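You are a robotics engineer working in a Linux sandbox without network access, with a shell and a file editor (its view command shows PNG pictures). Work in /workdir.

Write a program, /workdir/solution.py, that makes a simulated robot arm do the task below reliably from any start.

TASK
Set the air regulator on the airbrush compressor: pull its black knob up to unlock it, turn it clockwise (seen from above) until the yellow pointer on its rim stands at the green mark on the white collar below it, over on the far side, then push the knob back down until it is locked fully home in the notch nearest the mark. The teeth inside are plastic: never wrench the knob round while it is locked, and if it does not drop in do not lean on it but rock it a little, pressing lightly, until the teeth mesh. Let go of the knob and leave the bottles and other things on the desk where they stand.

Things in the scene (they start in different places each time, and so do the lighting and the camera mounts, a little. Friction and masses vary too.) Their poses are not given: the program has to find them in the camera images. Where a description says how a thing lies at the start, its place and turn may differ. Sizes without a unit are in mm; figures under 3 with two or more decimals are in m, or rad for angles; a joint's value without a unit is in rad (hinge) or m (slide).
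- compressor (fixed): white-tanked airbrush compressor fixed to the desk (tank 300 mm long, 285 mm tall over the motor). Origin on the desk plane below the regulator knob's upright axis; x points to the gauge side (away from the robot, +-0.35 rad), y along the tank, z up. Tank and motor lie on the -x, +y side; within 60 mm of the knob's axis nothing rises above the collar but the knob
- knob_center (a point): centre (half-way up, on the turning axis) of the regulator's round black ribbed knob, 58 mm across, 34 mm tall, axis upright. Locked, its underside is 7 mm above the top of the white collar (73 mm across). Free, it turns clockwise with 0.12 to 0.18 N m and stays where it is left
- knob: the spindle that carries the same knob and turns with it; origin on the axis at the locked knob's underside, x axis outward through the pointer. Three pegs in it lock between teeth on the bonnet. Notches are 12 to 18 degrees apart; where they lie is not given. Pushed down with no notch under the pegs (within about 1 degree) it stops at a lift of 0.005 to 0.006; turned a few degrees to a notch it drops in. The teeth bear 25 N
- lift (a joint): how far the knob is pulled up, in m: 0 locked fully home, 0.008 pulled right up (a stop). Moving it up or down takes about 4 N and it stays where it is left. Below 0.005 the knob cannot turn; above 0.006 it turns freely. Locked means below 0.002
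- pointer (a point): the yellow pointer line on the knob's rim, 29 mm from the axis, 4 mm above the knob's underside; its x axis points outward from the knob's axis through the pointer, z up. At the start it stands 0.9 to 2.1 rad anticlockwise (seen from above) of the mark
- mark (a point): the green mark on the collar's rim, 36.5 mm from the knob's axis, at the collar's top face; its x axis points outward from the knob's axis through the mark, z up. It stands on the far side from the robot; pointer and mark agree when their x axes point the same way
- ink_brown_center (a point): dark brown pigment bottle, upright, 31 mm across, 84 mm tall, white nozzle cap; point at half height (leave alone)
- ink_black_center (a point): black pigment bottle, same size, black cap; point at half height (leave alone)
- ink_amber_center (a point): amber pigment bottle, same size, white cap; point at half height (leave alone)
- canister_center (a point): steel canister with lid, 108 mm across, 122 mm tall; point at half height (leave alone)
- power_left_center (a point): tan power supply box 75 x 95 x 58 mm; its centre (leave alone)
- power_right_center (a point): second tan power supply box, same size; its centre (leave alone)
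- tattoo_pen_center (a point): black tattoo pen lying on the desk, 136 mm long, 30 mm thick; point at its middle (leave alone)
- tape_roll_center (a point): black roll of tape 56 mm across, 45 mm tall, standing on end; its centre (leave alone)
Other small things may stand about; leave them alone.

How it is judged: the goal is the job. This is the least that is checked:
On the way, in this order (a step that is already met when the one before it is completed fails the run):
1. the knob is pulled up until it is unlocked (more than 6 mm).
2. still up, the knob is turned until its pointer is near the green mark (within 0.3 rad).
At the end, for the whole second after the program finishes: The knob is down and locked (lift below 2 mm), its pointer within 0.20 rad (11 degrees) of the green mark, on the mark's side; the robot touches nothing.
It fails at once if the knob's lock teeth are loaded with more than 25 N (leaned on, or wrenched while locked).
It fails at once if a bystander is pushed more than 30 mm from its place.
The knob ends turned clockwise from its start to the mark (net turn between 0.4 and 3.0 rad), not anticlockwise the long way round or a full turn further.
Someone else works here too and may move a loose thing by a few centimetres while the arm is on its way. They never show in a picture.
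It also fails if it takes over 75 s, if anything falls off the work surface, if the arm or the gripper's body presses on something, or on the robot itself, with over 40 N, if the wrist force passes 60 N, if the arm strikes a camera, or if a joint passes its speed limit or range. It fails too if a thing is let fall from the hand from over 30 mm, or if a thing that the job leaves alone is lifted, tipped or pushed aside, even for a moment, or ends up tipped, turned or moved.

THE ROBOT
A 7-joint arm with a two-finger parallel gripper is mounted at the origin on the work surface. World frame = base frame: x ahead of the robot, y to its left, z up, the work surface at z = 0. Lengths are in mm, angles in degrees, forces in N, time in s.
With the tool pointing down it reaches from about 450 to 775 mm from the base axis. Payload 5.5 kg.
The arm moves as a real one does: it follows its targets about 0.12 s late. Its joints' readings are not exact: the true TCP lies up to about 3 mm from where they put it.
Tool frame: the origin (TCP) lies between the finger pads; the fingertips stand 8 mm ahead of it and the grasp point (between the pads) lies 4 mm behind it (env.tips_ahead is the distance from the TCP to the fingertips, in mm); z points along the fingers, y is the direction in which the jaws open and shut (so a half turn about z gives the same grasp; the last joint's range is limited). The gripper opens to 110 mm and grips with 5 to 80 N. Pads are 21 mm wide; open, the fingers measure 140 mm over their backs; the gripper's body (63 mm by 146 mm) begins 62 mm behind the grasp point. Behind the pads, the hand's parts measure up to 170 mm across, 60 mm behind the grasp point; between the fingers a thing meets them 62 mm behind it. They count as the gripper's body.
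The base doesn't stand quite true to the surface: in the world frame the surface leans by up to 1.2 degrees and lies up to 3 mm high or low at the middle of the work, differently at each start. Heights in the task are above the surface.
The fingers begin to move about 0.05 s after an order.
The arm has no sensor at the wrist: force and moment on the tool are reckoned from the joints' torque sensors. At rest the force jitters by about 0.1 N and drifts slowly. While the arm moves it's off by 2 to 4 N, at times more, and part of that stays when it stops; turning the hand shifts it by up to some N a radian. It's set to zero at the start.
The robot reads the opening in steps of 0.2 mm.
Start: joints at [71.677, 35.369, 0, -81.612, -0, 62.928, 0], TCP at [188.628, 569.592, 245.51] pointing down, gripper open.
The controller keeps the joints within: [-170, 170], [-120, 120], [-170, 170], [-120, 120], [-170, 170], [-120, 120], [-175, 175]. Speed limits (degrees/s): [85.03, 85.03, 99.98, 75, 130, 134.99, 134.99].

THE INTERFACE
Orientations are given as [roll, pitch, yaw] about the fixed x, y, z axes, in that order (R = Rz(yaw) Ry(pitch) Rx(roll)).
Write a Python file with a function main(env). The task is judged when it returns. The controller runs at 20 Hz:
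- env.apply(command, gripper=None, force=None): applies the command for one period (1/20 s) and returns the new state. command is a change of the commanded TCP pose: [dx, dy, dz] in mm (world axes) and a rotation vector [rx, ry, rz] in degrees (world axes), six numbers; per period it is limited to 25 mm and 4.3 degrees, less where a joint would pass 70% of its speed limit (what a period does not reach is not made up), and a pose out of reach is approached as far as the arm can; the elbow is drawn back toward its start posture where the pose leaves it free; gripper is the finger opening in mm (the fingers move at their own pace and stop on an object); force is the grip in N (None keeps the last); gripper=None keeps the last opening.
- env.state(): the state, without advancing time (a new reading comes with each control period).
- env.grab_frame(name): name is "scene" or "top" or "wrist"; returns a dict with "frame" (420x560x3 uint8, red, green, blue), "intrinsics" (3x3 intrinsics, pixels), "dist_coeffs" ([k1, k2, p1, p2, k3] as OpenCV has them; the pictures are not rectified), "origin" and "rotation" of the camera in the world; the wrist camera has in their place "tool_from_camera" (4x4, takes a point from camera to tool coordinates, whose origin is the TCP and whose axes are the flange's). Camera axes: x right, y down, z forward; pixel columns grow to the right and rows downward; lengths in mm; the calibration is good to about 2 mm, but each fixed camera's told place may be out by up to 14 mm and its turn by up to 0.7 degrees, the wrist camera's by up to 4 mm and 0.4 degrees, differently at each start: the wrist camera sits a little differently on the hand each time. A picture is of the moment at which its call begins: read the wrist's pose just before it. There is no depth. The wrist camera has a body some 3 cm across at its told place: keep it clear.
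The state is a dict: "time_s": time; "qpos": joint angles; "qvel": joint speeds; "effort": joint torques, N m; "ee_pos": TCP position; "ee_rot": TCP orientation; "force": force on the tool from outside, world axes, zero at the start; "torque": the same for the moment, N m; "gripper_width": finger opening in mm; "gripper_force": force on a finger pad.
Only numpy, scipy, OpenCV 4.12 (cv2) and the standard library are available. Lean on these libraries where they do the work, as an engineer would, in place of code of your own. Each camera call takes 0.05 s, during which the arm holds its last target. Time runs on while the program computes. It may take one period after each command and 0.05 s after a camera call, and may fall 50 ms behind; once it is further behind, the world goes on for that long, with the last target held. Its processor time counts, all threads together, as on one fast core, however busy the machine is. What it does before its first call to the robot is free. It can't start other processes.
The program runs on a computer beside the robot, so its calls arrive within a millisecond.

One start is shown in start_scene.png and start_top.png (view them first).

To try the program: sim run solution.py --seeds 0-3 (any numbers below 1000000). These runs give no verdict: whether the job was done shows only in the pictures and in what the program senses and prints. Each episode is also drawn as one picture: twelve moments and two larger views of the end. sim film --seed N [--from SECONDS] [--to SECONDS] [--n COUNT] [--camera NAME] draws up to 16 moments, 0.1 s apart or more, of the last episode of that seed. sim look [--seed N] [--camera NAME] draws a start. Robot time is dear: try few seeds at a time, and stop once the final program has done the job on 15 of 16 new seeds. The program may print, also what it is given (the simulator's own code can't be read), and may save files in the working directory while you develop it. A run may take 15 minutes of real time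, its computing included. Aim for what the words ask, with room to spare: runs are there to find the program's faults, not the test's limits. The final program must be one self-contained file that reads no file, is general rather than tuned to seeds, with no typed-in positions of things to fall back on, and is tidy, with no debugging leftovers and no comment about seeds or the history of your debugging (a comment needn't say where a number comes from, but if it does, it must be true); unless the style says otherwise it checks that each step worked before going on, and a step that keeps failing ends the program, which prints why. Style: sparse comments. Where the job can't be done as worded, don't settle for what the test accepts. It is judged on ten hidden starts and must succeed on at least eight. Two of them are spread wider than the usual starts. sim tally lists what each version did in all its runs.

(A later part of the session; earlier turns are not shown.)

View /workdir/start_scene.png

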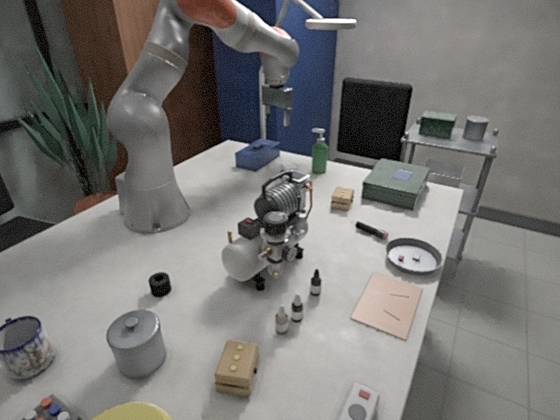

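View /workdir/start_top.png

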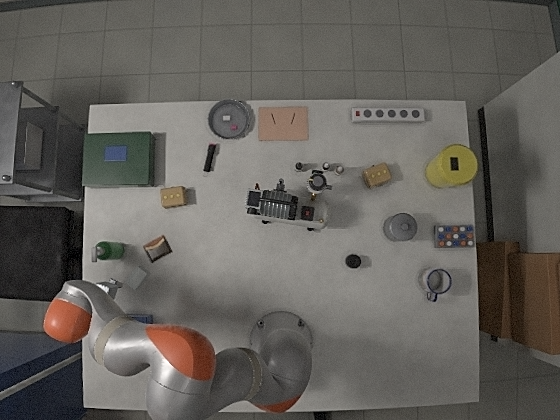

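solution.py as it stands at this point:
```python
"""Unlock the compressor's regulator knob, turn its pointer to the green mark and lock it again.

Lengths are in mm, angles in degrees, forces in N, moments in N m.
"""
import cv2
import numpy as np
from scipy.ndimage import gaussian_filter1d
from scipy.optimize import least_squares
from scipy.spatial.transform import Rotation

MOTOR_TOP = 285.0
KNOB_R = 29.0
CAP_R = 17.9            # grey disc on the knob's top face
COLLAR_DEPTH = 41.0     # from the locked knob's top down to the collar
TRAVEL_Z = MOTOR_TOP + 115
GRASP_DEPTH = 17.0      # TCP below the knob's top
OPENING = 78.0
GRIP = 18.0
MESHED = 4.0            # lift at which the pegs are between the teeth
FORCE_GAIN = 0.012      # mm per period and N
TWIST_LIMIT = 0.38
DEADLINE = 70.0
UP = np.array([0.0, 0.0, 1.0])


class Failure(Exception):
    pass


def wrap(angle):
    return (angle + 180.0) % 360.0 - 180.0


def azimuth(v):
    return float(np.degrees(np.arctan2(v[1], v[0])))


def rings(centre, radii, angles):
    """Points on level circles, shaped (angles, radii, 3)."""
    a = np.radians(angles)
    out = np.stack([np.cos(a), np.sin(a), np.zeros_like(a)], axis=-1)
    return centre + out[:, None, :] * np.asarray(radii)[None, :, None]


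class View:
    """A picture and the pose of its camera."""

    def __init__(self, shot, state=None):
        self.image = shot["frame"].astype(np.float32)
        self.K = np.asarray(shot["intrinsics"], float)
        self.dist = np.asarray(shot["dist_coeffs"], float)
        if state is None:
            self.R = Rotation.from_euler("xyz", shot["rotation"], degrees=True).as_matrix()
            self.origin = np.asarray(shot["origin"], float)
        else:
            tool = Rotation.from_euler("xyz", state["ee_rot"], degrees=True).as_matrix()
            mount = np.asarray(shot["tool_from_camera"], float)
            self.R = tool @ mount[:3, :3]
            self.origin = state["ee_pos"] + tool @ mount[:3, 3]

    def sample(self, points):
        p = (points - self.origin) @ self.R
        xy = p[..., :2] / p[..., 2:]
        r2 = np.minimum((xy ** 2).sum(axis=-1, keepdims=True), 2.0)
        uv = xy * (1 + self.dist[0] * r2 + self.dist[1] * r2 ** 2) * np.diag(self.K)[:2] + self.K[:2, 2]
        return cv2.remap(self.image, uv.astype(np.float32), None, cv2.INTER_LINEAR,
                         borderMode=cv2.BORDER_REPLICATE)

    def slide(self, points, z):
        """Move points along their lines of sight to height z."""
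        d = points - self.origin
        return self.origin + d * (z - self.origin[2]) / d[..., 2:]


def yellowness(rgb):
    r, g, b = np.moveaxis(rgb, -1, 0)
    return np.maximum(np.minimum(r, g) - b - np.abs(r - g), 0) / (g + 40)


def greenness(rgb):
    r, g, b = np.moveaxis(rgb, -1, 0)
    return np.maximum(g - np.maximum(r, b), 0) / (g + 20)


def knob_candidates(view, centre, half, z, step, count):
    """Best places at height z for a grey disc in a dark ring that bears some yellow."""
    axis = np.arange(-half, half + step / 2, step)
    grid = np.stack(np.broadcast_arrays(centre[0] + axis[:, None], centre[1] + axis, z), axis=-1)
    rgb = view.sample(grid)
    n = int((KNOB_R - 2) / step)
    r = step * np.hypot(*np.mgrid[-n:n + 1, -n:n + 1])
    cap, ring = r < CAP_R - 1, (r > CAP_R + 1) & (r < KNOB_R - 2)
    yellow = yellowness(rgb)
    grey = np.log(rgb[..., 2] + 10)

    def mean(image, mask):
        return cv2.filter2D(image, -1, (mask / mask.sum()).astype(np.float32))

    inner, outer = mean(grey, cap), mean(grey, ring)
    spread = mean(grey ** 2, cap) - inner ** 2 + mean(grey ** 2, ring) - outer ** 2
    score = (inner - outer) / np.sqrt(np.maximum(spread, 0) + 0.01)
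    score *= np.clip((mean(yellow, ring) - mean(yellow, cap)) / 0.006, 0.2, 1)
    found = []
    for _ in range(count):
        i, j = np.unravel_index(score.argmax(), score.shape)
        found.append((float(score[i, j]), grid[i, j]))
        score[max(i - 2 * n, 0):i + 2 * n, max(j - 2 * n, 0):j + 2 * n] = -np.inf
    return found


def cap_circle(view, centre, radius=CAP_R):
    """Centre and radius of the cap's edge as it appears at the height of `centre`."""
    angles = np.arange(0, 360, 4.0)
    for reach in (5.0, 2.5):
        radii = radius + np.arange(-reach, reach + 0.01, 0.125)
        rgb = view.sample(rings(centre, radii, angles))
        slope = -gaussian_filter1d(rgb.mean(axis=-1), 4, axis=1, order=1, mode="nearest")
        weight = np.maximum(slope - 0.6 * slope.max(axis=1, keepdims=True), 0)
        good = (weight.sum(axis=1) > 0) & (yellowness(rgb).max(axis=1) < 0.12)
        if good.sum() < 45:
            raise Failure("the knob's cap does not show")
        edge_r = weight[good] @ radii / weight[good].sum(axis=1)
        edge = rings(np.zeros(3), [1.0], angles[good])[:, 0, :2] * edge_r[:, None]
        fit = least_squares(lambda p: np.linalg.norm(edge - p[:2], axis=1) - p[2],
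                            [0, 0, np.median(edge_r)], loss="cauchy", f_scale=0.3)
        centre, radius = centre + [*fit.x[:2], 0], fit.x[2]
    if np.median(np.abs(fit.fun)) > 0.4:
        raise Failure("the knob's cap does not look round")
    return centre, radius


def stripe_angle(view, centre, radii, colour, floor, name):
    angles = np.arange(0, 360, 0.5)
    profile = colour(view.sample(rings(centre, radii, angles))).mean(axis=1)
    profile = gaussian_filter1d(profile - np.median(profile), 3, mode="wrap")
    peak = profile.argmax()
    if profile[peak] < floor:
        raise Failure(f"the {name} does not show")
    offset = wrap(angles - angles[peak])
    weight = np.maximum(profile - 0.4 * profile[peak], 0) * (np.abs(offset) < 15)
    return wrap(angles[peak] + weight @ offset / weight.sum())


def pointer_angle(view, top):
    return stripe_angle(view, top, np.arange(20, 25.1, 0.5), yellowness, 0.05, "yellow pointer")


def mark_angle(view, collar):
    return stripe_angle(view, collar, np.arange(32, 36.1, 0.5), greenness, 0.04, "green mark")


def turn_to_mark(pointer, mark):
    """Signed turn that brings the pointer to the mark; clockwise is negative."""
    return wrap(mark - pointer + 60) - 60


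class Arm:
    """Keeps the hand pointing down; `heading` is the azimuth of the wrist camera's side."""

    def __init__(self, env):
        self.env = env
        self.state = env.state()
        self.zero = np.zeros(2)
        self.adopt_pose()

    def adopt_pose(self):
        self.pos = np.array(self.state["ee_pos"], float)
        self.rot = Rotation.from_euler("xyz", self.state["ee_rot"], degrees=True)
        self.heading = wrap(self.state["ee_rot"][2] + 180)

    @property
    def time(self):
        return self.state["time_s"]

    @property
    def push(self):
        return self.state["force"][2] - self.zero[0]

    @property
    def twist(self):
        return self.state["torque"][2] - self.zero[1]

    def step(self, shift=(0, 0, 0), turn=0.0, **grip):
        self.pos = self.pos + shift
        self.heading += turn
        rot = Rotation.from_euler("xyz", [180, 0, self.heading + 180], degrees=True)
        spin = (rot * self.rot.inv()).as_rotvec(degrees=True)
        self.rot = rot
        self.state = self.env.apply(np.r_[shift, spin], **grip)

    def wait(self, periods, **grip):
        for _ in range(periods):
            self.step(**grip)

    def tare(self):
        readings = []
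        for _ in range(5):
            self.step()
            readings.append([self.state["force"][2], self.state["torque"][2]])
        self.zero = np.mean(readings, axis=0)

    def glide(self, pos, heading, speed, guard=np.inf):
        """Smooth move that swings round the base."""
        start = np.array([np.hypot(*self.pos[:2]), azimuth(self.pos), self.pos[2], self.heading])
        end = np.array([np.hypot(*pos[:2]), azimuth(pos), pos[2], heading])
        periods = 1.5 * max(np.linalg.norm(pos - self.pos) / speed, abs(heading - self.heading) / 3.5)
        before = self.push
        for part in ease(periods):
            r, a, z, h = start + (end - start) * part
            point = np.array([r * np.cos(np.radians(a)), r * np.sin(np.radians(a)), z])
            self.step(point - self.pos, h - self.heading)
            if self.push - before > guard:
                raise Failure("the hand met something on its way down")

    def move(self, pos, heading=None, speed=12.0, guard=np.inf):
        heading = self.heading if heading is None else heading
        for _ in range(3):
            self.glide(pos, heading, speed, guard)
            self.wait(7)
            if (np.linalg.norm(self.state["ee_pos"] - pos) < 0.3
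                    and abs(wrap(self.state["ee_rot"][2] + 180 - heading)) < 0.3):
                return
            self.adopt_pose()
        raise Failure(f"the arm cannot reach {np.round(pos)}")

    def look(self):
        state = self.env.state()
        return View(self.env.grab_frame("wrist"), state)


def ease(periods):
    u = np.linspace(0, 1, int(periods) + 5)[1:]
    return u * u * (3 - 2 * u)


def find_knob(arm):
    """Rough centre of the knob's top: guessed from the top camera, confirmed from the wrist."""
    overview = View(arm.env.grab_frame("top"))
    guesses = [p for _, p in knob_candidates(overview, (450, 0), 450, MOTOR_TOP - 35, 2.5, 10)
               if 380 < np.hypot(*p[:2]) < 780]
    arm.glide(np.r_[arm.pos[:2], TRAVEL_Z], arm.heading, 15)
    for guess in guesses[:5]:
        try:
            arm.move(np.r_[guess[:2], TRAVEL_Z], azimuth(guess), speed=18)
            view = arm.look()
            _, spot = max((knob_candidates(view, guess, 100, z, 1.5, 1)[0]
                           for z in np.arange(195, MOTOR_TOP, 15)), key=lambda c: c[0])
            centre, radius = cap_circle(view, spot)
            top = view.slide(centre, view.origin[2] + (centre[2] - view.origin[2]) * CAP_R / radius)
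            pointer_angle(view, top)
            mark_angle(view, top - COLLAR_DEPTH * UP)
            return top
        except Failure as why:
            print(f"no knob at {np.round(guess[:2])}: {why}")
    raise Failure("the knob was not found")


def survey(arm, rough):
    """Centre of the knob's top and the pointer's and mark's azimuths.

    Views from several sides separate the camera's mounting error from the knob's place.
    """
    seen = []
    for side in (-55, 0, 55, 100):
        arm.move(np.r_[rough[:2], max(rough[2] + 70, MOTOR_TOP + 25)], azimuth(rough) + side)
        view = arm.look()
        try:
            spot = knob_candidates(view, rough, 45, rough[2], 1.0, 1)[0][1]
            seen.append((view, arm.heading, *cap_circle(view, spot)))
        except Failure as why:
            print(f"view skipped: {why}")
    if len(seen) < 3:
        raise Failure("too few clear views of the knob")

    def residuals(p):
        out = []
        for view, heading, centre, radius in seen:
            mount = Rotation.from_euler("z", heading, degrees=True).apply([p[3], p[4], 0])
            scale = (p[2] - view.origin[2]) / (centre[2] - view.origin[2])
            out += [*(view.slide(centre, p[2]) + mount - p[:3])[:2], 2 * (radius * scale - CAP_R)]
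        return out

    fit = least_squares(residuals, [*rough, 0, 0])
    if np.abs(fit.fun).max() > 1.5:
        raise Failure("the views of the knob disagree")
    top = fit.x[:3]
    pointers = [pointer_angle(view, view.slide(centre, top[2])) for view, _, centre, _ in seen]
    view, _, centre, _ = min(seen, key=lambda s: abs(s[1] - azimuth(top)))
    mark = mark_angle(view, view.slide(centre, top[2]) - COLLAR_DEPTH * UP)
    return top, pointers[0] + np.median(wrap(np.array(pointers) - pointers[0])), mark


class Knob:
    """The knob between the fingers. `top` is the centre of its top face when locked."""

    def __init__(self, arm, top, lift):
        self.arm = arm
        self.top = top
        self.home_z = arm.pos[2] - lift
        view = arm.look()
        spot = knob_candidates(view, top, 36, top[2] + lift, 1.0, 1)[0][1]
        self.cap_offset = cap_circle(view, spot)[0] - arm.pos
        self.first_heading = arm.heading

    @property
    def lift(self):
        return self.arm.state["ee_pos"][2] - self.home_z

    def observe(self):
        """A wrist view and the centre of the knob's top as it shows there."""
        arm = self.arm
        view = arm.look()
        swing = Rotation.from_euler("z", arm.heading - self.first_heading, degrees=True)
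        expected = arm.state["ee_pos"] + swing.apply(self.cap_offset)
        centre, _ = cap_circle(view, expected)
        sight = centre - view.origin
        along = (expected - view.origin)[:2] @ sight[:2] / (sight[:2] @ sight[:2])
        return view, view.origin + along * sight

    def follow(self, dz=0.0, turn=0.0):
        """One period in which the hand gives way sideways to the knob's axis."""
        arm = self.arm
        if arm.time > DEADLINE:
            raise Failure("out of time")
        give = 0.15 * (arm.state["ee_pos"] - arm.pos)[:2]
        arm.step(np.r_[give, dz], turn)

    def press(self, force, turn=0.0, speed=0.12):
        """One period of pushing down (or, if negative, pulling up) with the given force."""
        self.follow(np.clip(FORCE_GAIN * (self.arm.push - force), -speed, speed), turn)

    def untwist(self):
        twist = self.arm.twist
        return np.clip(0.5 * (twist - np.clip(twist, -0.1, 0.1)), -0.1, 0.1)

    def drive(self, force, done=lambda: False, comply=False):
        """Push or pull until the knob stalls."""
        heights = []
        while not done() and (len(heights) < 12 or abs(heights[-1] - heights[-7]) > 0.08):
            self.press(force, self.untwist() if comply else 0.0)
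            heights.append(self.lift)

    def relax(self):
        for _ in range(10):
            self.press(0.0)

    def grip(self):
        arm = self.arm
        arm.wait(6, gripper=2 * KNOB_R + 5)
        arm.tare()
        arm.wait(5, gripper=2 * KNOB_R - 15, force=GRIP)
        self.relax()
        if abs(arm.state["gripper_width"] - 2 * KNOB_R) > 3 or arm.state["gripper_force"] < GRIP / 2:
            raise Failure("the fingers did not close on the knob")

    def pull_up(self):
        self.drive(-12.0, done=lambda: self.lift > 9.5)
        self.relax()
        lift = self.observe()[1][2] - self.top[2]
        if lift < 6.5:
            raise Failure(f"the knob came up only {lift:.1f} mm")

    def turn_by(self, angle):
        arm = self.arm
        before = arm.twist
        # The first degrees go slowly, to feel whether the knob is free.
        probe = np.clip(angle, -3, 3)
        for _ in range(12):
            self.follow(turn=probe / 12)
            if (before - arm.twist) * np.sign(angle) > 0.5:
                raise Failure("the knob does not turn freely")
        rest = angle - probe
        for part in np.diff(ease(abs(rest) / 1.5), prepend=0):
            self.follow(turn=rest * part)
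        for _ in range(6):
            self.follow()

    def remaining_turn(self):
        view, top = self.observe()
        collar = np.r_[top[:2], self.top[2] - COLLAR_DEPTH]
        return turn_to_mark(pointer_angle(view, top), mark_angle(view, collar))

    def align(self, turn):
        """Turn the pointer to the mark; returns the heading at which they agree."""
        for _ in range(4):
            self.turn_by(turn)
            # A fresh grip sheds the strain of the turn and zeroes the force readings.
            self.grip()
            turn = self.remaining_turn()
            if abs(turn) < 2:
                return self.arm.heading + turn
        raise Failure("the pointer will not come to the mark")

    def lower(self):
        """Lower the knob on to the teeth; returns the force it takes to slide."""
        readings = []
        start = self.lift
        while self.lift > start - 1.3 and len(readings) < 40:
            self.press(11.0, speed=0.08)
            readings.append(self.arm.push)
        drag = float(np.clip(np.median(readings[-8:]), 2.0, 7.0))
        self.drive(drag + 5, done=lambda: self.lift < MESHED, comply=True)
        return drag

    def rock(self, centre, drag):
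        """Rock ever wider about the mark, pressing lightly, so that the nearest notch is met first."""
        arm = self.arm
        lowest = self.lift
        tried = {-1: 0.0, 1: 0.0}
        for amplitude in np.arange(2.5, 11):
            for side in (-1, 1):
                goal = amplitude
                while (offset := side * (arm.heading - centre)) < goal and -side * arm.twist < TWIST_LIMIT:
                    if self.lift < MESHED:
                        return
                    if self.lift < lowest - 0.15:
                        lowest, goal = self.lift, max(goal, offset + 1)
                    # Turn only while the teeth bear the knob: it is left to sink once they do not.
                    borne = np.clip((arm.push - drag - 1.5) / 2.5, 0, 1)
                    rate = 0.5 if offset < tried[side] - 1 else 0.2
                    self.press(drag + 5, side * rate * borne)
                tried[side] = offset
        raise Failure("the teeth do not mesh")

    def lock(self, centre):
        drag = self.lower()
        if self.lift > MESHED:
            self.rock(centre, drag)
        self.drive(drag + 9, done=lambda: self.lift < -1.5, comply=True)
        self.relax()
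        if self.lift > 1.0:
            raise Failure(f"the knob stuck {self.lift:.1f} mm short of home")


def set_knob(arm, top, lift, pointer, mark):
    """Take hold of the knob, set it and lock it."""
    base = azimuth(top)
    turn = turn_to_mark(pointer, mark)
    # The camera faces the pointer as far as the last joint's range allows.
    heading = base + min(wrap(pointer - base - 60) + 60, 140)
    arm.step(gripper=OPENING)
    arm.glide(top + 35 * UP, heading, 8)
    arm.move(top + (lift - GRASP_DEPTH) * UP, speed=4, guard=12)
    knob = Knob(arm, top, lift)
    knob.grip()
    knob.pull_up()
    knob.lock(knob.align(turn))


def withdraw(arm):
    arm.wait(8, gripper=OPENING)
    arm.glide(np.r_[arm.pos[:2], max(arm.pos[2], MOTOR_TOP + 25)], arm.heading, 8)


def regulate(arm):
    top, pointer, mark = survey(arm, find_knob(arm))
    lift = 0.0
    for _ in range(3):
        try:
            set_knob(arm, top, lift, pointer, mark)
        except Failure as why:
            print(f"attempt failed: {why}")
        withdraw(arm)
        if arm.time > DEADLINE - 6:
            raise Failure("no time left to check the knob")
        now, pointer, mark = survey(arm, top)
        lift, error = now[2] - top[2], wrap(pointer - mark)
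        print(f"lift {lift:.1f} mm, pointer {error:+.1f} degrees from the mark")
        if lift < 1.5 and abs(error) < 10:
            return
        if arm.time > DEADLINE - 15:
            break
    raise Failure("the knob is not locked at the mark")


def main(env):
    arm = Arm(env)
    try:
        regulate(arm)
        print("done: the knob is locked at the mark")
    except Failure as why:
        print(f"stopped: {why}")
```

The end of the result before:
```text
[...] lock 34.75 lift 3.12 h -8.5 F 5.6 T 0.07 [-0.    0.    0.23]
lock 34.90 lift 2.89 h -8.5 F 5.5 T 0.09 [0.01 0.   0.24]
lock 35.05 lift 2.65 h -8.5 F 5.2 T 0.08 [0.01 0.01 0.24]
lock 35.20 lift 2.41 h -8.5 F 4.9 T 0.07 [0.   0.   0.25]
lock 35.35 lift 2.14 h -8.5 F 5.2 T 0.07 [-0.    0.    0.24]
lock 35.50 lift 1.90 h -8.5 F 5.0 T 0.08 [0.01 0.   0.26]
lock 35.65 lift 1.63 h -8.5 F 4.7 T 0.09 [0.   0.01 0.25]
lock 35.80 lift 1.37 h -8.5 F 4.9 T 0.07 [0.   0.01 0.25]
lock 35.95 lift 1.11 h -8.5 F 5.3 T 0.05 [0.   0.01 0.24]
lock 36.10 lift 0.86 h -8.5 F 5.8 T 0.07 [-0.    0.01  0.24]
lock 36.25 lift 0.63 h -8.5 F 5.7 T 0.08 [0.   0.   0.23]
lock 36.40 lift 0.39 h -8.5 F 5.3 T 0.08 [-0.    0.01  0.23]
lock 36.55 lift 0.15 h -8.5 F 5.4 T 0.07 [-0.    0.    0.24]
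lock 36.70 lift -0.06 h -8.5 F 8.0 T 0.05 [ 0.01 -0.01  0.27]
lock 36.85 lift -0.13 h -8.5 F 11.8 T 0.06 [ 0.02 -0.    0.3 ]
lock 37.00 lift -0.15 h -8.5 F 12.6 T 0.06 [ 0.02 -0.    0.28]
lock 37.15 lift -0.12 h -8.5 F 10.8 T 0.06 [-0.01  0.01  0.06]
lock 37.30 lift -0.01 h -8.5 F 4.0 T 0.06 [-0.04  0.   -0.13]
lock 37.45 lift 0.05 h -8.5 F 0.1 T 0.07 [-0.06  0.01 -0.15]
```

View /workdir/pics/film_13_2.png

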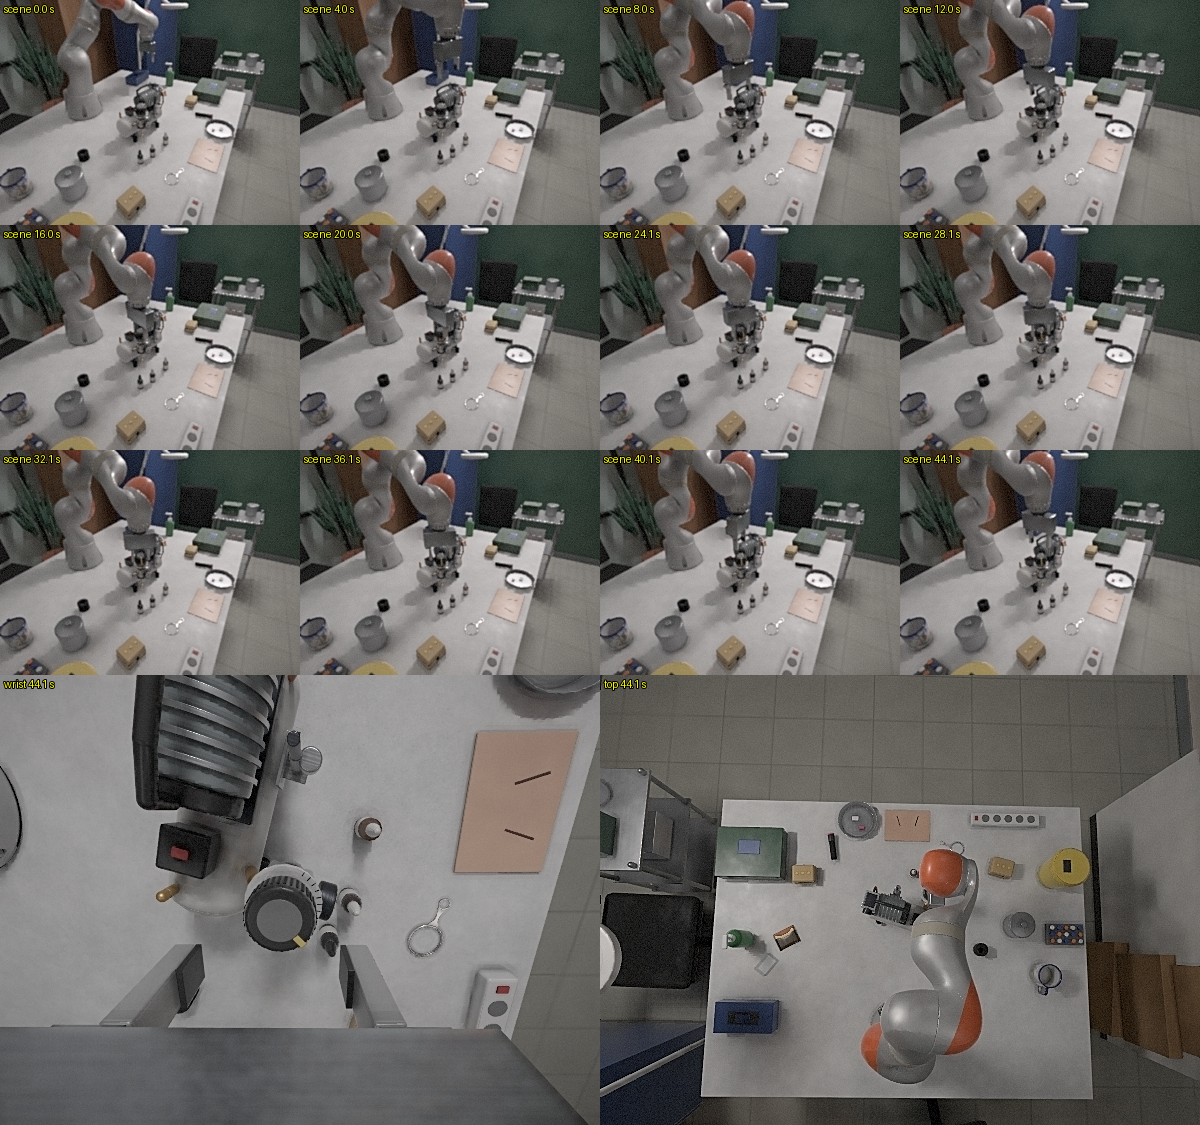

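```bash
cd /workdir; python3 - <<'E'
s=open('solution.py').read()
def rep(a,b):
    global s
    assert s.count(a)==1,a
    s=s.replace(a,b)
rep('''        self.drive(drag + 9, done=lambda: self.lift < -1.5, comply=True)
        self.relax()
        if self.lift > 1.0:
            raise Failure(f"the knob stuck {self.lift:.1f} mm short of home")
''','''        for _ in range(2):
            self.drive(drag + 9, done=lambda: self.lift < -1.5, comply=True)
            self.relax()
            if self.lift < 1.0:
                return
            self.grip()
        raise Failure(f"the knob stuck {self.lift:.1f} mm short of home")
''')
rep('''    pointers = [pointer_angle(view, view.slide(centre, top[2])) for view, _, centre, _ in seen]
    view, _, centre, _ = min(seen, key=lambda s: abs(s[1] - azimuth(top)))
    mark = mark_angle(view, view.slide(centre, top[2]) - COLLAR_DEPTH * UP)
    return top, pointers[0] + np.median(wrap(np.array(pointers) - pointers[0])), mark
''','''    pointers, marks = [], []
    for view, heading, centre, _ in seen:
        centre = view.slide(centre, top[2])
        with suppress(Failure):
            pointers.append(pointer_angle(view, centre))
        with suppress(Failure):
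            mark = mark_angle(view, centre - (COLLAR_DEPTH + lift) * UP)
            marks.append((abs(wrap(mark - heading)), mark))
    if not pointers or not marks:
        raise Failure("the pointer or the mark does not show")
    # The view that faces the mark most squarely measures it best.
    return top, pointers[0] + np.median(wrap(np.array(pointers) - pointers[0])), min(marks)[1]
'''.replace("(COLLAR_DEPTH + lift)","COLLAR_DEPTH"))
rep('import cv2\n','from contextlib import suppress\n\nimport cv2\n')
rep("DEADLINE - 15","DEADLINE - 22")
rep("            mark_angle(view, top - COLLAR_DEPTH * UP)\n            return top","            return top")
open('solution.py','w').write(s)
E
cat solution.py dbg_tail.py > dbg.py; sim run dbg.py --seeds 10-17 2>&1 | grep -v drawn
```

```text
seed 10: ran (42.45 s)
  peaks (forces smoothed over 0.04 s; joint_speed as a share of its limit): {'wrist_N': 11.53, 'joint_speed': 0.44}
  printed:
      survey [ 541.07 -170.99  242.62] 71.2 9.7 11.75
      seen lift 7.93 hand 7.97
      pull_up 15.2-21.2 lift 7.97 h 71.2 F -12.3..0.6 T 0.00..0.39 None
      turn_by 21.2-24.2 lift 7.94 h 9.7 F -1.4..1.7 T -0.08..0.43 None
      seen lift 7.61 hand 7.90
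      remaining_turn 25.6-25.6 lift 7.90 h 9.7 F 0.0..0.0 T 0.00..0.00 0.1
      lower 25.6-28.9 lift 3.96 h 9.7 F 0.3..3.7 T -0.11..0.05 2.48
      lock 25.6-32.4 lift -0.06 h 9.9 F -0.7..11.8 T -0.11..0.15 None
      survey [ 541.09 -170.98  242.46] 10.0 9.6 41.1
    lift -0.2 mm, pointer +0.4 degrees from the mark
    done: the knob is locked at the mark
      log 39329
seed 11: ran (48.35 s)
  peaks (forces smoothed over 0.04 s; joint_speed as a share of its limit): {'wrist_N': 11.76, 'joint_speed': 0.43}
  printed:
      survey [467.83  79.07 238.64] 66.4 -44.7 10.7
      seen lift 7.99 hand 7.96
      pull_up 14.8-20.2 lift 7.96 h 66.4 F -13.0..0.7 T -0.03..0.08 None
      turn_by 20.2-24.9 lift 7.92 h -44.7 F -1.3..2.9 T 0.00..0.20 None
      seen lift 7.75 hand 7.91
      remaining_turn 26.2-26.2 lift 7.91 h -44.7 F 0.0..0.0 T 0.00..0.00 -0.89
      lower 26.2-28.8 lift 5.24 h -44.7 F -0.2..7.3 T -0.03..0.02 2.85
      rock 28.8-36.2 lift 3.98 h -40.2 F 4.3..9.2 T -0.25..0.28 None
      lock 26.2-39.9 lift 0.15 h -40.2 F -1.1..12.7 T -0.25..0.28 None
      survey [467.8   79.12 238.42] -39.3 -44.0 47.0
    lift -0.2 mm, pointer +4.7 degrees from the mark
    done: the knob is locked at the mark
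      log 32394
seed 12: ran (45.25 s)
  peaks (forces smoothed over 0.04 s; joint_speed as a share of its limit): {'wrist_N': 13.59, 'joint_speed': 0.44}
  printed:
      survey [409.58 148.33 245.55] 72.7 -39.0 10.35
      seen lift 8.02 hand 7.99
      pull_up 14.5-19.8 lift 7.99 h 72.7 F -13.6..1.7 T -0.31..0.04 None
      turn_by 19.8-24.5 lift 7.97 h -39.0 F -4.1..1.4 T -0.33..0.29 None
      seen lift 7.29 hand 7.96
      remaining_turn 25.8-25.8 lift 7.96 h -39.0 F 0.0..0.0 T 0.00..0.00 -0.02
      lower 25.8-28.3 lift 5.32 h -39.0 F -0.3..7.8 T -0.09..0.12 3.11
      rock 28.3-34.1 lift 3.99 h -34.4 F 4.1..9.0 T -0.32..0.40 None
      lock 25.8-36.9 lift 0.28 h -32.0 F -2.2..14.0 T -0.32..0.40 None
      survey [409.57 148.3  245.59] -31.9 -38.9 43.9
    lift 0.0 mm, pointer +7.0 degrees from the mark
    done: the knob is locked at the mark
      log 32829
seed 13: ran (41.5 s)
  peaks (forces smoothed over 0.04 s; joint_speed as a share of its limit): {'wrist_N': 12.57, 'joint_speed': 0.43}
  printed:
      survey [478.36  82.33 246.32] 76.0 -44.4 10.75
      seen lift 7.87 hand 7.91
      pull_up 14.6-21.2 lift 7.91 h 76.0 F -12.8..-0.4 T -0.21..0.06 None
      turn_by 21.2-26.3 lift 7.85 h -44.4 F -3.8..0.9 T -0.20..1.27 None
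      seen lift 7.52 hand 7.84
      remaining_turn 27.6-27.6 lift 7.84 h -44.4 F 0.0..0.0 T 0.00..0.00 0.13
      lower 27.6-30.5 lift 3.95 h -44.5 F 0.5..3.8 T -0.17..0.03 3.31
      lock 27.6-33.2 lift 0.04 h -44.5 F -1.5..13.7 T -0.17..0.08 None
      survey [478.34  82.41 246.5 ] -44.3 -44.5 40.15
    lift 0.2 mm, pointer +0.2 degrees from the mark
    done: the knob is locked at the mark
      log 38686
seed 14: ran (43.95 s)
  peaks (forces smoothed over 0.04 s; joint_speed as a share of its limit): {'wrist_N': 12.21, 'joint_speed': 0.45}
  printed:
      survey [479.95  27.71 244.68] 100.1 28.6 10.95
      seen lift 7.89 hand 7.97
      pull_up 14.4-20.1 lift 7.97 h 100.1 F -12.9..0.5 T -0.24..0.02 None
      turn_by 20.1-23.4 lift 7.94 h 28.6 F -1.3..1.3 T -0.20..0.13 None
      seen lift 8.30 hand 7.91
      remaining_turn 24.8-24.8 lift 7.91 h 28.6 F 0.0..0.0 T 0.00..0.00 -0.26
      lower 24.8-27.8 lift 4.88 h 28.6 F 0.2..6.4 T -0.07..0.03 2.0
      rock 27.8-29.2 lift 3.99 h 26.6 F 3.3..6.6 T -0.02..0.14 None
      lock 24.8-34.0 lift 0.01 h 26.7 F -1.0..11.6 T -0.07..0.14 None
      survey [479.95  27.75 244.81] 26.8 28.6 42.6
    lift 0.1 mm, pointer -1.8 degrees from the mark
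    done: the knob is locked at the mark
      log 34907
seed 15: ran (44.1 s)
  peaks (forces smoothed over 0.04 s; joint_speed as a share of its limit): {'wrist_N': 12.37, 'joint_speed': 0.42}
  printed:
      survey [639.94 -53.3  243.64] 67.5 -27.8 11.55
      seen lift 7.94 hand 8.04
      pull_up 15.3-20.5 lift 8.04 h 67.5 F -12.2..-0.1 T -0.04..0.15 None
      turn_by 20.5-24.7 lift 7.99 h -27.8 F -2.4..2.6 T 0.07..0.95 None
      seen lift 6.85 hand 8.00
      remaining_turn 26.0-26.0 lift 8.00 h -27.8 F 0.0..0.0 T 0.00..0.00 0.58
      lower 26.0-28.6 lift 5.38 h -27.8 F 0.1..7.1 T -0.06..0.06 2.84
      rock 28.6-31.7 lift 3.97 h -23.7 F 4.4..8.4 T -0.13..0.35 None
      lock 26.0-35.0 lift 0.25 h -23.9 F 0.0..11.9 T -0.14..0.35 None
      survey [639.97 -53.26 243.55] -23.8 -27.9 42.75
    lift -0.1 mm, pointer +4.2 degrees from the mark
    done: the knob is locked at the mark
      log 33993
seed 16: ran (41.4 s)
  peaks (forces smoothed over 0.04 s; joint_speed as a share of its limit): {'wrist_N': 11.9, 'joint_speed': 0.44}
  printed:
      survey [578.26  -1.9  248.95] 79.2 17.5 11.25
      seen lift 7.90 hand 8.00
      pull_up 14.8-20.4 lift 8.00 h 79.2 F -12.4..0.6 T -0.05..0.13 None
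      turn_by 20.4-23.6 lift 7.97 h 17.5 F -2.4..1.6 T 0.03..0.79 None
      seen lift 8.21 hand 7.96
      remaining_turn 24.9-24.9 lift 7.96 h 17.5 F 0.0..0.0 T 0.00..0.00 -1.05
      lower 24.9-28.2 lift 3.99 h 17.5 F 0.1..4.1 T -0.03..0.12 2.64
      lock 24.9-31.6 lift 0.00 h 18.6 F -0.4..12.3 T -0.03..0.23 None
      survey [578.24  -1.87 248.77] 19.2 17.5 40.05
    lift -0.2 mm, pointer +1.7 degrees from the mark
    done: the knob is locked at the mark
      log 34387
seed 17: ran (43.65 s)
  peaks (forces smoothed over 0.04 s; joint_speed as a share of its limit): {'wrist_N': 12.77, 'joint_speed': 0.46}
  printed:
      survey [ 446.17 -144.24  243.72] 80.1 2.1 11.5
      seen lift 7.96 hand 7.95
      pull_up 14.9-20.2 lift 7.95 h 80.1 F -13.6..1.2 T -0.41..0.02 None
      turn_by 20.2-23.8 lift 7.92 h 2.1 F -0.9..2.5 T -0.71..0.01 None
      seen lift 7.45 hand 7.89
      remaining_turn 25.1-25.1 lift 7.89 h 2.1 F 0.0..0.0 T 0.00..0.00 -0.06
      lower 25.1-29.6 lift 4.16 h 2.5 F 0.1..6.5 T -0.07..0.16 2.08
      rock 29.6-30.3 lift 3.99 h 3.2 F 5.2..6.7 T 0.04..0.45 None
      lock 25.1-33.8 lift 0.16 h 3.9 F -1.5..12.5 T -0.07..0.45 None
      survey [ 446.18 -144.21  244.03] 3.1 2.3 42.3
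    lift 0.3 mm, pointer +0.8 degrees from the mark
    done: the knob is locked at the mark
      log 36024
8 run
```

```bash
cd /workdir; cat > pl.py <<'E'
import pickle,sys,numpy as np
L,P,_=pickle.load(open(sys.argv[1],'rb'))
ev=int(sys.argv[2]); tags=sys.argv[3:]
for i,(t,p,h,s,z,l) in enumerate(L):
    if i%ev==0 and t in tags: print(t,'%.2f lift %.2f h %.2f dh %.3f F %.1f T %.2f'%(s['time_s'],l,h,(s['ee_rot'][2]+180-h+180)%360-180,s['force'][2]-z[0],s['torque'][2]-z[1]),(s['ee_pos']-p).round(2),s['force'][:2].round(1))
print('q range',np.min([l[3]['qpos'] for l in L],0).round(),np.max([l[3]['qpos'] for l in L],0).round())
E
python3 pl.py d/L36024.pkl 6 pull_up;python3 pl.py d/L36024.pkl 3 lower rock lock; echo; python3 pl.py d/L32829.pkl 3 rock lock
```

```text
pull_up 15.15 lift 0.14 h 80.12 dh -0.000 F -3.7 T -0.08 [-0.05  0.   -0.31] [ 0.5 -0.8]
pull_up 15.45 lift 0.74 h 80.12 dh 0.000 F -4.6 T -0.08 [-0.03  0.01 -0.29] [ 0.6 -1.1]
pull_up 15.75 lift 1.29 h 80.12 dh -0.000 F -4.4 T -0.04 [-0.01 -0.   -0.28] [ 0.5 -1.1]
pull_up 16.05 lift 1.85 h 80.12 dh 0.000 F -3.7 T 0.01 [-0.01 -0.   -0.29] [-0.2 -1. ]
pull_up 16.35 lift 2.45 h 80.12 dh 0.000 F -3.9 T -0.17 [-0.   -0.01 -0.28] [ 0.7 -0.2]
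pull_up 16.65 lift 3.04 h 80.12 dh 0.000 F -3.6 T -0.13 [-0.   -0.01 -0.29] [ 0.7 -0.8]
pull_up 16.95 lift 3.64 h 80.12 dh 0.001 F -3.8 T -0.20 [ 0.    0.   -0.28] [ 1.  -0.6]
pull_up 17.25 lift 4.22 h 80.12 dh 0.000 F -4.0 T -0.14 [-0.   -0.   -0.29] [ 0.5 -0.7]
pull_up 17.55 lift 4.79 h 80.12 dh -0.001 F -4.4 T -0.23 [-0.01 -0.01 -0.27] [0.2 0.1]
pull_up 17.85 lift 5.33 h 80.12 dh -0.000 F -4.4 T -0.27 [-0.   -0.   -0.27] [-0.2  0.5]
pull_up 18.15 lift 5.87 h 80.12 dh -0.001 F -4.6 T -0.35 [-0.01 -0.01 -0.26] [0.2 1. ]
pull_up 18.45 lift 6.40 h 80.12 dh -0.000 F -4.3 T -0.34 [-0.   -0.01 -0.27] [0.2 0.5]
pull_up 18.75 lift 6.96 h 80.12 dh 0.000 F -3.7 T -0.36 [-0.01 -0.01 -0.29] [-0.3  1.2]
pull_up 19.05 lift 7.54 h 80.12 dh -0.000 F -4.1 T -0.38 [-0.   -0.01 -0.28] [0.1 1.2]
pull_up 19.35 lift 8.09 h 80.12 dh 0.000 F -7.3 T -0.37 [-0.01 -0.01 -0.3 ] [0.4 1.3]
pull_up 19.65 lift 8.19 h 80.12 dh -0.001 F -13.1 T -0.39 [-0.02 -0.   -0.24] [1.8 0.4]
pull_up 19.95 lift 8.02 h 80.12 dh -0.000 F -2.3 T -0.33 [ 0.03 -0.03  0.12] [-0.4  0.9]
q range [ -26.    9.  -24. -107.   -3.   52.  -98.] [ 72.  35.  10. -69.   5.  82.  53.]
lower 25.30 lift 7.85 h 2.15 dh -0.004 F 2.6 T -0.00 [ 0.02 -0.05  0.2 ] [ 3.3 -2. ]
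lower 25.45 lift 7.64 h 2.15 dh -0.003 F 2.2 T -0.02 [ 0.01 -0.03  0.23] [ 3.4 -1.6]
lower 25.60 lift 7.40 h 2.15 dh -0.002 F 2.4 T 0.01 [ 0.01 -0.01  0.22] [ 3.1 -1.1]
lower 25.75 lift 7.16 h 2.15 dh -0.001 F 2.1 T 0.03 [ 0.01 -0.01  0.22] [ 2.8 -1.3]
lower 25.90 lift 6.92 h 2.15 dh -0.002 F 2.0 T 0.08 [ 0.   -0.01  0.22] [ 2.6 -1.5]
lower 26.05 lift 6.68 h 2.15 dh -0.001 F 2.0 T 0.07 [ 0.   -0.    0.23] [ 2.6 -1.2]
lower 26.20 lift 6.44 h 2.15 dh -0.000 F 2.1 T 0.03 [0.   0.   0.19] [ 2.7 -1.3]
lower 26.35 lift 6.25 h 2.15 dh -0.000 F 1.7 T 0.03 [0.   0.   0.18] [ 2.8 -1.4]
lower 26.50 lift 6.07 h 2.15 dh -0.001 F 1.5 T 0.07 [ 0.   -0.    0.19] [ 2.5 -1.1]
lower 26.65 lift 5.87 h 2.15 dh 0.000 F 2.0 T 0.01 [0.01 0.01 0.19] [ 3.  -1.1]
lower 26.80 lift 5.68 h 2.15 dh 0.001 F 2.3 T -0.05 [0.01 0.01 0.18] [ 3.2 -1.2]
lower 26.95 lift 5.51 h 2.15 dh -0.000 F 2.8 T -0.07 [0.   0.01 0.17] [ 3.1 -1.2]
lower 27.10 lift 5.36 h 2.15 dh -0.001 F 3.2 T -0.04 [ 0.   -0.    0.17] [ 2.8 -1.1]
lower 27.25 lift 5.23 h 2.15 dh -0.001 F 3.5 T -0.02 [0.01 0.   0.17] [ 2.5 -1. ]
lower 27.40 lift 5.09 h 2.15 dh 0.000 F 3.5 T -0.03 [-0.   -0.    0.17] [ 2.8 -1.1]
lower 27.55 lift 4.97 h 2.15 dh 0.001 F 4.0 T 0.01 [0.   0.   0.17] [ 2.7 -0.9]
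lower 27.70 lift 4.86 h 2.15 dh 0.002 F 4.3 T 0.04 [0.   0.01 0.16] [ 2.4 -1. ]
lower 27.85 lift 4.78 h 2.15 dh 0.002 F 4.9 T 0.07 [0.   0.   0.16] [ 2.3 -0.9]
lower 28.00 lift 4.70 h 2.15 dh 0.003 F 5.2 T 0.07 [0.01 0.   0.15] [ 2.1 -1. ]
lower 28.15 lift 4.63 h 2.15 dh 0.001 F 5.3 T 0.12 [0.01 0.   0.15] [ 2.1 -0.8]
lower 28.30 lift 4.57 h 2.20 dh -0.026 F 5.6 T 0.12 [0.01 0.01 0.15] [ 2. -1.]
lower 28.45 lift 4.53 h 2.24 dh -0.031 F 6.0 T 0.12 [ 0.01 -0.    0.16] [ 1.8 -0.8]
lower 28.60 lift 4.47 h 2.28 dh -0.027 F 5.3 T 0.15 [0.01 0.   0.15] [ 1.7 -0.5]
lower 28.75 lift 4.42 h 2.35 dh -0.041 F 5.6 T 0.13 [0.   0.   0.15] [ 1.9 -0.3]
lower 28.90 lift 4.37 h 2.40 dh -0.038 F 5.8 T 0.16 [ 0.01 -0.    0.15] [ 1.6 -0.1]
lower 29.05 lift 4.31 h 2.45 dh -0.023 F 5.3 T 0.10 [0.   0.   0.15] [ 2.  -0.5]
lower 29.20 lift 4.26 h 2.45 dh -0.003 F 6.0 T 0.06 [ 0.   -0.    0.16] [ 2.  -0.2]
lower 29.35 lift 4.22 h 2.45 dh 0.001 F 6.1 T 0.09 [ 0.   -0.    0.15] [ 1.9 -0.3]
lower 29.50 lift 4.18 h 2.45 dh 0.002 F 6.5 T 0.07 [ 0.   -0.    0.15] [ 1.9 -0.1]
rock 29.65 lift 4.15 h 2.25 dh 0.195 F 5.7 T 0.04 [0.   0.   0.15] [ 2.1 -0.4]
rock 29.80 lift 4.10 h 1.69 dh 0.403 F 6.2 T 0.34 [-0.01 -0.02  0.14] [ 1.7 -1.7]
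rock 29.95 lift 4.08 h 1.89 dh -0.195 F 6.2 T 0.41 [0.   0.01 0.15] [ 1.3 -1.7]
rock 30.10 lift 4.06 h 2.49 dh -0.401 F 6.7 T 0.19 [0.01 0.   0.15] [ 1.1 -0.7]
rock 30.25 lift 4.01 h 3.07 dh -0.404 F 5.2 T 0.24 [-0.    0.    0.13] [ 1.  -0.7]
lock 30.40 lift 3.93 h 3.23 dh -0.103 F 4.7 T 0.07 [-0.   -0.    0.22] [ 2.  -0.5]
lock 30.55 lift 3.72 h 3.23 dh -0.015 F 5.1 T 0.10 [-0.    0.01  0.24] [ 1.9 -0.2]
lock 30.70 lift 3.52 h 3.26 dh -0.028 F 5.2 T 0.15 [ 0.01 -0.    0.24] [ 1.6 -0.4]
lock 30.85 lift 3.32 h 3.32 dh -0.033 F 5.3 T 0.08 [0.   0.   0.24] [ 2.1 -0.6]
lock 31.00 lift 3.11 h 3.32 dh -0.004 F 4.7 T 0.03 [0.01 0.01 0.25] [ 2.3 -0.8]
lock 31.15 lift 2.89 h 3.32 dh 0.000 F 4.6 T 0.02 [0.01 0.01 0.26] [ 2.1 -1.2]
lock 31.30 lift 2.67 h 3.32 dh 0.001 F 4.7 T 0.12 [0.01 0.   0.27] [ 1.8 -0.8]
lock 31.45 lift 2.44 h 3.36 dh -0.028 F 5.4 T 0.16 [-0.    0.    0.25] [ 1.4 -1.1]
lock 31.60 lift 2.24 h 3.47 dh -0.065 F 5.0 T 0.09 [0.01 0.01 0.25] [ 1.8 -1.2]
lock 31.75 lift 2.02 h 3.51 dh -0.038 F 4.8 T 0.16 [-0.    0.    0.26] [ 1.4 -1. ]
lock 31.90 lift 1.80 h 3.61 dh -0.075 F 5.0 T 0.17 [0.   0.01 0.26] [ 1.5 -1.4]
lock 32.05 lift 1.56 h 3.71 dh -0.071 F 4.2 T 0.17 [0.   0.01 0.26] [ 1.3 -1.2]
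lock 32.20 lift 1.32 h 3.84 dh -0.093 F 4.1 T 0.18 [-0.    0.01  0.26] [ 1.4 -1. ]
lock 32.35 lift 1.06 h 3.91 dh -0.051 F 3.6 T 0.10 [0.01 0.   0.26] [ 1.8 -0.9]
lock 32.50 lift 0.79 h 3.92 dh -0.011 F 3.9 T 0.10 [0.   0.01 0.26] [ 1.7 -1.3]
lock 32.65 lift 0.53 h 3.92 dh -0.004 F 3.8 T 0.08 [-0.    0.01  0.26] [ 1.8 -1.5]
lock 32.80 lift 0.26 h 3.92 dh -0.001 F 3.5 T 0.01 [0.   0.01 0.26] [ 2.2 -1.6]
lock 32.95 lift 0.05 h 3.92 dh -0.001 F 7.8 T 0.01 [ 0.02 -0.    0.3 ] [ 1.3 -1.5]
lock 33.10 lift -0.02 h 3.92 dh -0.002 F 12.5 T 0.06 [0.03 0.   0.27] [-0.  -1.1]
lock 33.25 lift -0.02 h 3.92 dh -0.002 F 11.9 T 0.03 [ 0.01 -0.    0.23] [-0.2 -1.1]
lock 33.40 lift 0.06 h 3.92 dh -0.002 F 6.2 T 0.03 [-0.02  0.01 -0.05] [ 0.7 -1.5]
lock 33.55 lift 0.15 h 3.92 dh -0.002 F -0.7 T 0.01 [-0.05  0.01 -0.09] [ 2.6 -2.1]
lock 33.70 lift 0.16 h 3.92 dh -0.002 F -1.4 T 0.04 [-0.04  0.02 -0.03] [ 2.8 -2.4]
q range [ -26.    9.  -24. -107.   -3.   52.  -98.] [ 72.  35.  10. -69.   5.  82.  53.]

rock 28.45 lift 5.32 h -39.58 dh 0.383 F 8.0 T 0.16 [0.01 0.01 0.16] [-2.   1.9]
rock 28.60 lift 5.30 h -40.18 dh 0.432 F 8.4 T 0.25 [0.01 0.01 0.14] [-1.1  1.8]
rock 28.75 lift 5.31 h -40.78 dh 0.436 F 8.1 T 0.32 [0.01 0.01 0.13] [-1.3  1.5]
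rock 28.90 lift 5.31 h -41.38 dh 0.435 F 8.3 T 0.23 [-0.    0.02  0.13] [-1.5  2. ]
rock 29.05 lift 5.30 h -40.58 dh -0.676 F 8.5 T 0.18 [ 0.   -0.03  0.12] [-1.6  1.3]
rock 29.20 lift 5.31 h -39.38 dh -0.751 F 7.4 T -0.03 [ 0.   -0.01  0.12] [-2.  1.]
rock 29.35 lift 5.31 h -38.78 dh -0.463 F 7.9 T -0.18 [ 0.   -0.    0.14] [-2.2  1.6]
rock 29.50 lift 5.31 h -38.18 dh -0.436 F 7.9 T -0.22 [ 0.   -0.    0.14] [-3.3  1.4]
rock 29.65 lift 5.30 h -37.58 dh -0.433 F 7.9 T -0.25 [ 0.   -0.    0.15] [-3.1  2.1]
rock 29.80 lift 5.29 h -36.98 dh -0.432 F 7.4 T -0.12 [-0.    0.    0.15] [-2.9  1.4]
rock 29.95 lift 5.28 h -36.38 dh -0.433 F 7.5 T -0.13 [-0.   -0.    0.16] [-2.6  1.6]
rock 30.10 lift 5.26 h -37.88 dh 0.899 F 7.6 T 0.30 [-0.01  0.02  0.16] [-2.5  1.1]
rock 30.25 lift 5.25 h -39.38 dh 1.062 F 7.8 T 0.14 [ 0.   -0.02  0.16] [-3.1  1.7]
rock 30.40 lift 5.24 h -40.88 dh 1.074 F 8.4 T 0.28 [0.01 0.   0.17] [-3.1  0.7]
rock 30.55 lift 5.24 h -41.48 dh 0.508 F 8.0 T 0.24 [0.01 0.01 0.16] [-3.2  0.9]
rock 30.70 lift 5.23 h -42.08 dh 0.443 F 8.8 T 0.20 [0.01 0.01 0.15] [-2.9  1.3]
rock 30.85 lift 5.24 h -42.68 dh 0.437 F 8.2 T 0.07 [0.   0.01 0.14] [-3.3  1.7]
rock 31.00 lift 5.24 h -41.18 dh -0.897 F 7.7 T -0.26 [0.01 0.   0.14] [-3.6  1.8]
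rock 31.15 lift 5.24 h -39.68 dh -1.057 F 8.4 T -0.22 [ 0.   -0.    0.16] [-3.1  1.6]
rock 31.30 lift 5.24 h -38.18 dh -1.072 F 8.3 T -0.02 [ 0.   -0.01  0.15] [-2.4  0.5]
rock 31.45 lift 5.25 h -36.98 dh -0.783 F 8.7 T -0.13 [-0.01 -0.01  0.14] [-3.1  1.2]
rock 31.60 lift 5.25 h -36.38 dh -0.465 F 7.5 T -0.13 [-0.01 -0.01  0.14] [-3.6  1. ]
rock 31.75 lift 5.24 h -35.78 dh -0.435 F 7.7 T -0.00 [-0.01 -0.    0.14] [-3.2  0.6]
rock 31.90 lift 5.21 h -35.88 dh 0.244 F 7.5 T 0.07 [-0.02 -0.    0.13] [-2.6  0.8]
rock 32.05 lift 5.20 h -37.38 dh 1.000 F 9.0 T 0.36 [-0.02  0.02  0.12] [-2.7  0.8]
rock 32.20 lift 5.21 h -36.88 dh -0.520 F 7.8 T 0.28 [-0.01 -0.    0.11] [-1.9  1.1]
rock 32.35 lift 5.21 h -35.98 dh -0.547 F 7.0 T 0.04 [-0.   -0.    0.12] [-2.1  0.8]
rock 32.50 lift 5.19 h -35.41 dh -0.426 F 6.9 T 0.02 [-0.   -0.    0.15] [-2.1  1.1]
rock 32.65 lift 5.15 h -34.94 dh -0.325 F 4.9 T 0.13 [ 0.   -0.01  0.16] [-1.2  1.2]
rock 32.80 lift 5.03 h -34.91 dh -0.044 F 4.3 T 0.19 [-0.02  0.01  0.17] [-1.3  1. ]
rock 32.95 lift 4.90 h -34.91 dh -0.006 F 4.1 T 0.12 [-0.01 -0.01  0.17] [-1.4  1.3]
rock 33.10 lift 4.77 h -34.90 dh -0.014 F 4.8 T 0.26 [-0.01  0.01  0.18] [-1.2  0.7]
rock 33.25 lift 4.65 h -34.88 dh -0.010 F 5.0 T 0.27 [-0.    0.    0.18] [-1.5  0.5]
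rock 33.40 lift 4.54 h -34.80 dh -0.040 F 4.7 T 0.25 [-0.    0.01  0.18] [-1.4  0.8]
rock 33.55 lift 4.42 h -34.71 dh -0.078 F 5.1 T 0.26 [ 0.   -0.01  0.18] [-1.7  0.6]
rock 33.70 lift 4.31 h -34.67 dh -0.019 F 4.7 T 0.24 [ 0.   -0.    0.19] [-1.3  0.7]
rock 33.85 lift 4.18 h -34.67 dh -0.004 F 5.0 T 0.30 [0.   0.   0.19] [-1.1  0.8]
rock 34.00 lift 4.06 h -34.58 dh -0.043 F 5.3 T 0.33 [-0.   -0.01  0.18] [-1.   0.8]
lock 34.15 lift 3.94 h -34.35 dh -0.165 F 4.8 T 0.24 [ 0.   -0.01  0.21] [-0.9  1. ]
lock 34.30 lift 3.74 h -34.16 dh -0.130 F 5.1 T 0.15 [ 0.   -0.    0.28] [-1.5  0.9]
lock 34.45 lift 3.48 h -34.03 dh -0.106 F 5.0 T 0.24 [ 0.   -0.    0.27] [-1.6  0.4]
lock 34.60 lift 3.22 h -33.78 dh -0.175 F 4.0 T 0.23 [ 0.01 -0.01  0.28] [-1.1  0.6]
lock 34.75 lift 2.93 h -33.56 dh -0.166 F 4.3 T 0.29 [-0.   -0.01  0.28] [-0.5  0.6]
lock 34.90 lift 2.64 h -33.29 dh -0.186 F 4.1 T 0.27 [ 0.01 -0.01  0.28] [-0.8  0.4]
lock 35.05 lift 2.34 h -33.03 dh -0.191 F 3.5 T 0.22 [-0.   -0.01  0.27] [-0.5  0.5]
lock 35.20 lift 2.02 h -32.79 dh -0.187 F 2.9 T 0.34 [ 0.   -0.01  0.29] [-0.3 -0.1]
lock 35.35 lift 1.69 h -32.49 dh -0.213 F 2.7 T 0.22 [ 0.   -0.01  0.29] [-0.7  0.3]
lock 35.50 lift 1.35 h -32.31 dh -0.147 F 2.8 T 0.22 [-0.   -0.01  0.29] [-0.6  0.7]
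lock 35.65 lift 1.02 h -32.21 dh -0.071 F 3.1 T 0.14 [ 0.01 -0.    0.29] [-0.4  1.1]
lock 35.80 lift 0.69 h -32.16 dh -0.043 F 3.7 T 0.18 [ 0.   -0.01  0.27] [-0.   1.1]
lock 35.95 lift 0.39 h -32.03 dh -0.093 F 3.3 T 0.15 [ 0.   -0.    0.27] [-0.6  0.9]
lock 36.10 lift 0.13 h -31.98 dh -0.041 F 9.2 T 0.12 [ 0.02 -0.    0.3 ] [-1.8  0.6]
lock 36.25 lift 0.06 h -31.97 dh -0.012 F 14.0 T 0.06 [ 0.04 -0.    0.26] [-2.9  0.6]
lock 36.40 lift 0.07 h -31.97 dh -0.007 F 13.1 T 0.04 [0.02 0.   0.2 ] [-2.9  0.6]
lock 36.55 lift 0.14 h -31.97 dh -0.005 F 6.9 T 0.09 [-0.02 -0.02 -0.08] [-1.9  1.1]
lock 36.70 lift 0.27 h -31.97 dh -0.004 F -0.6 T 0.13 [-0.04 -0.02 -0.1 ] [0.  1.8]
lock 36.85 lift 0.28 h -31.97 dh -0.004 F -2.0 T 0.12 [-0.04 -0.01 -0.03] [0.5 1.9]
q range [  12.    7.  -16. -112.   -2.   50.  -99.] [ 72.  35.   9. -69.   6.  82.  60.]
```

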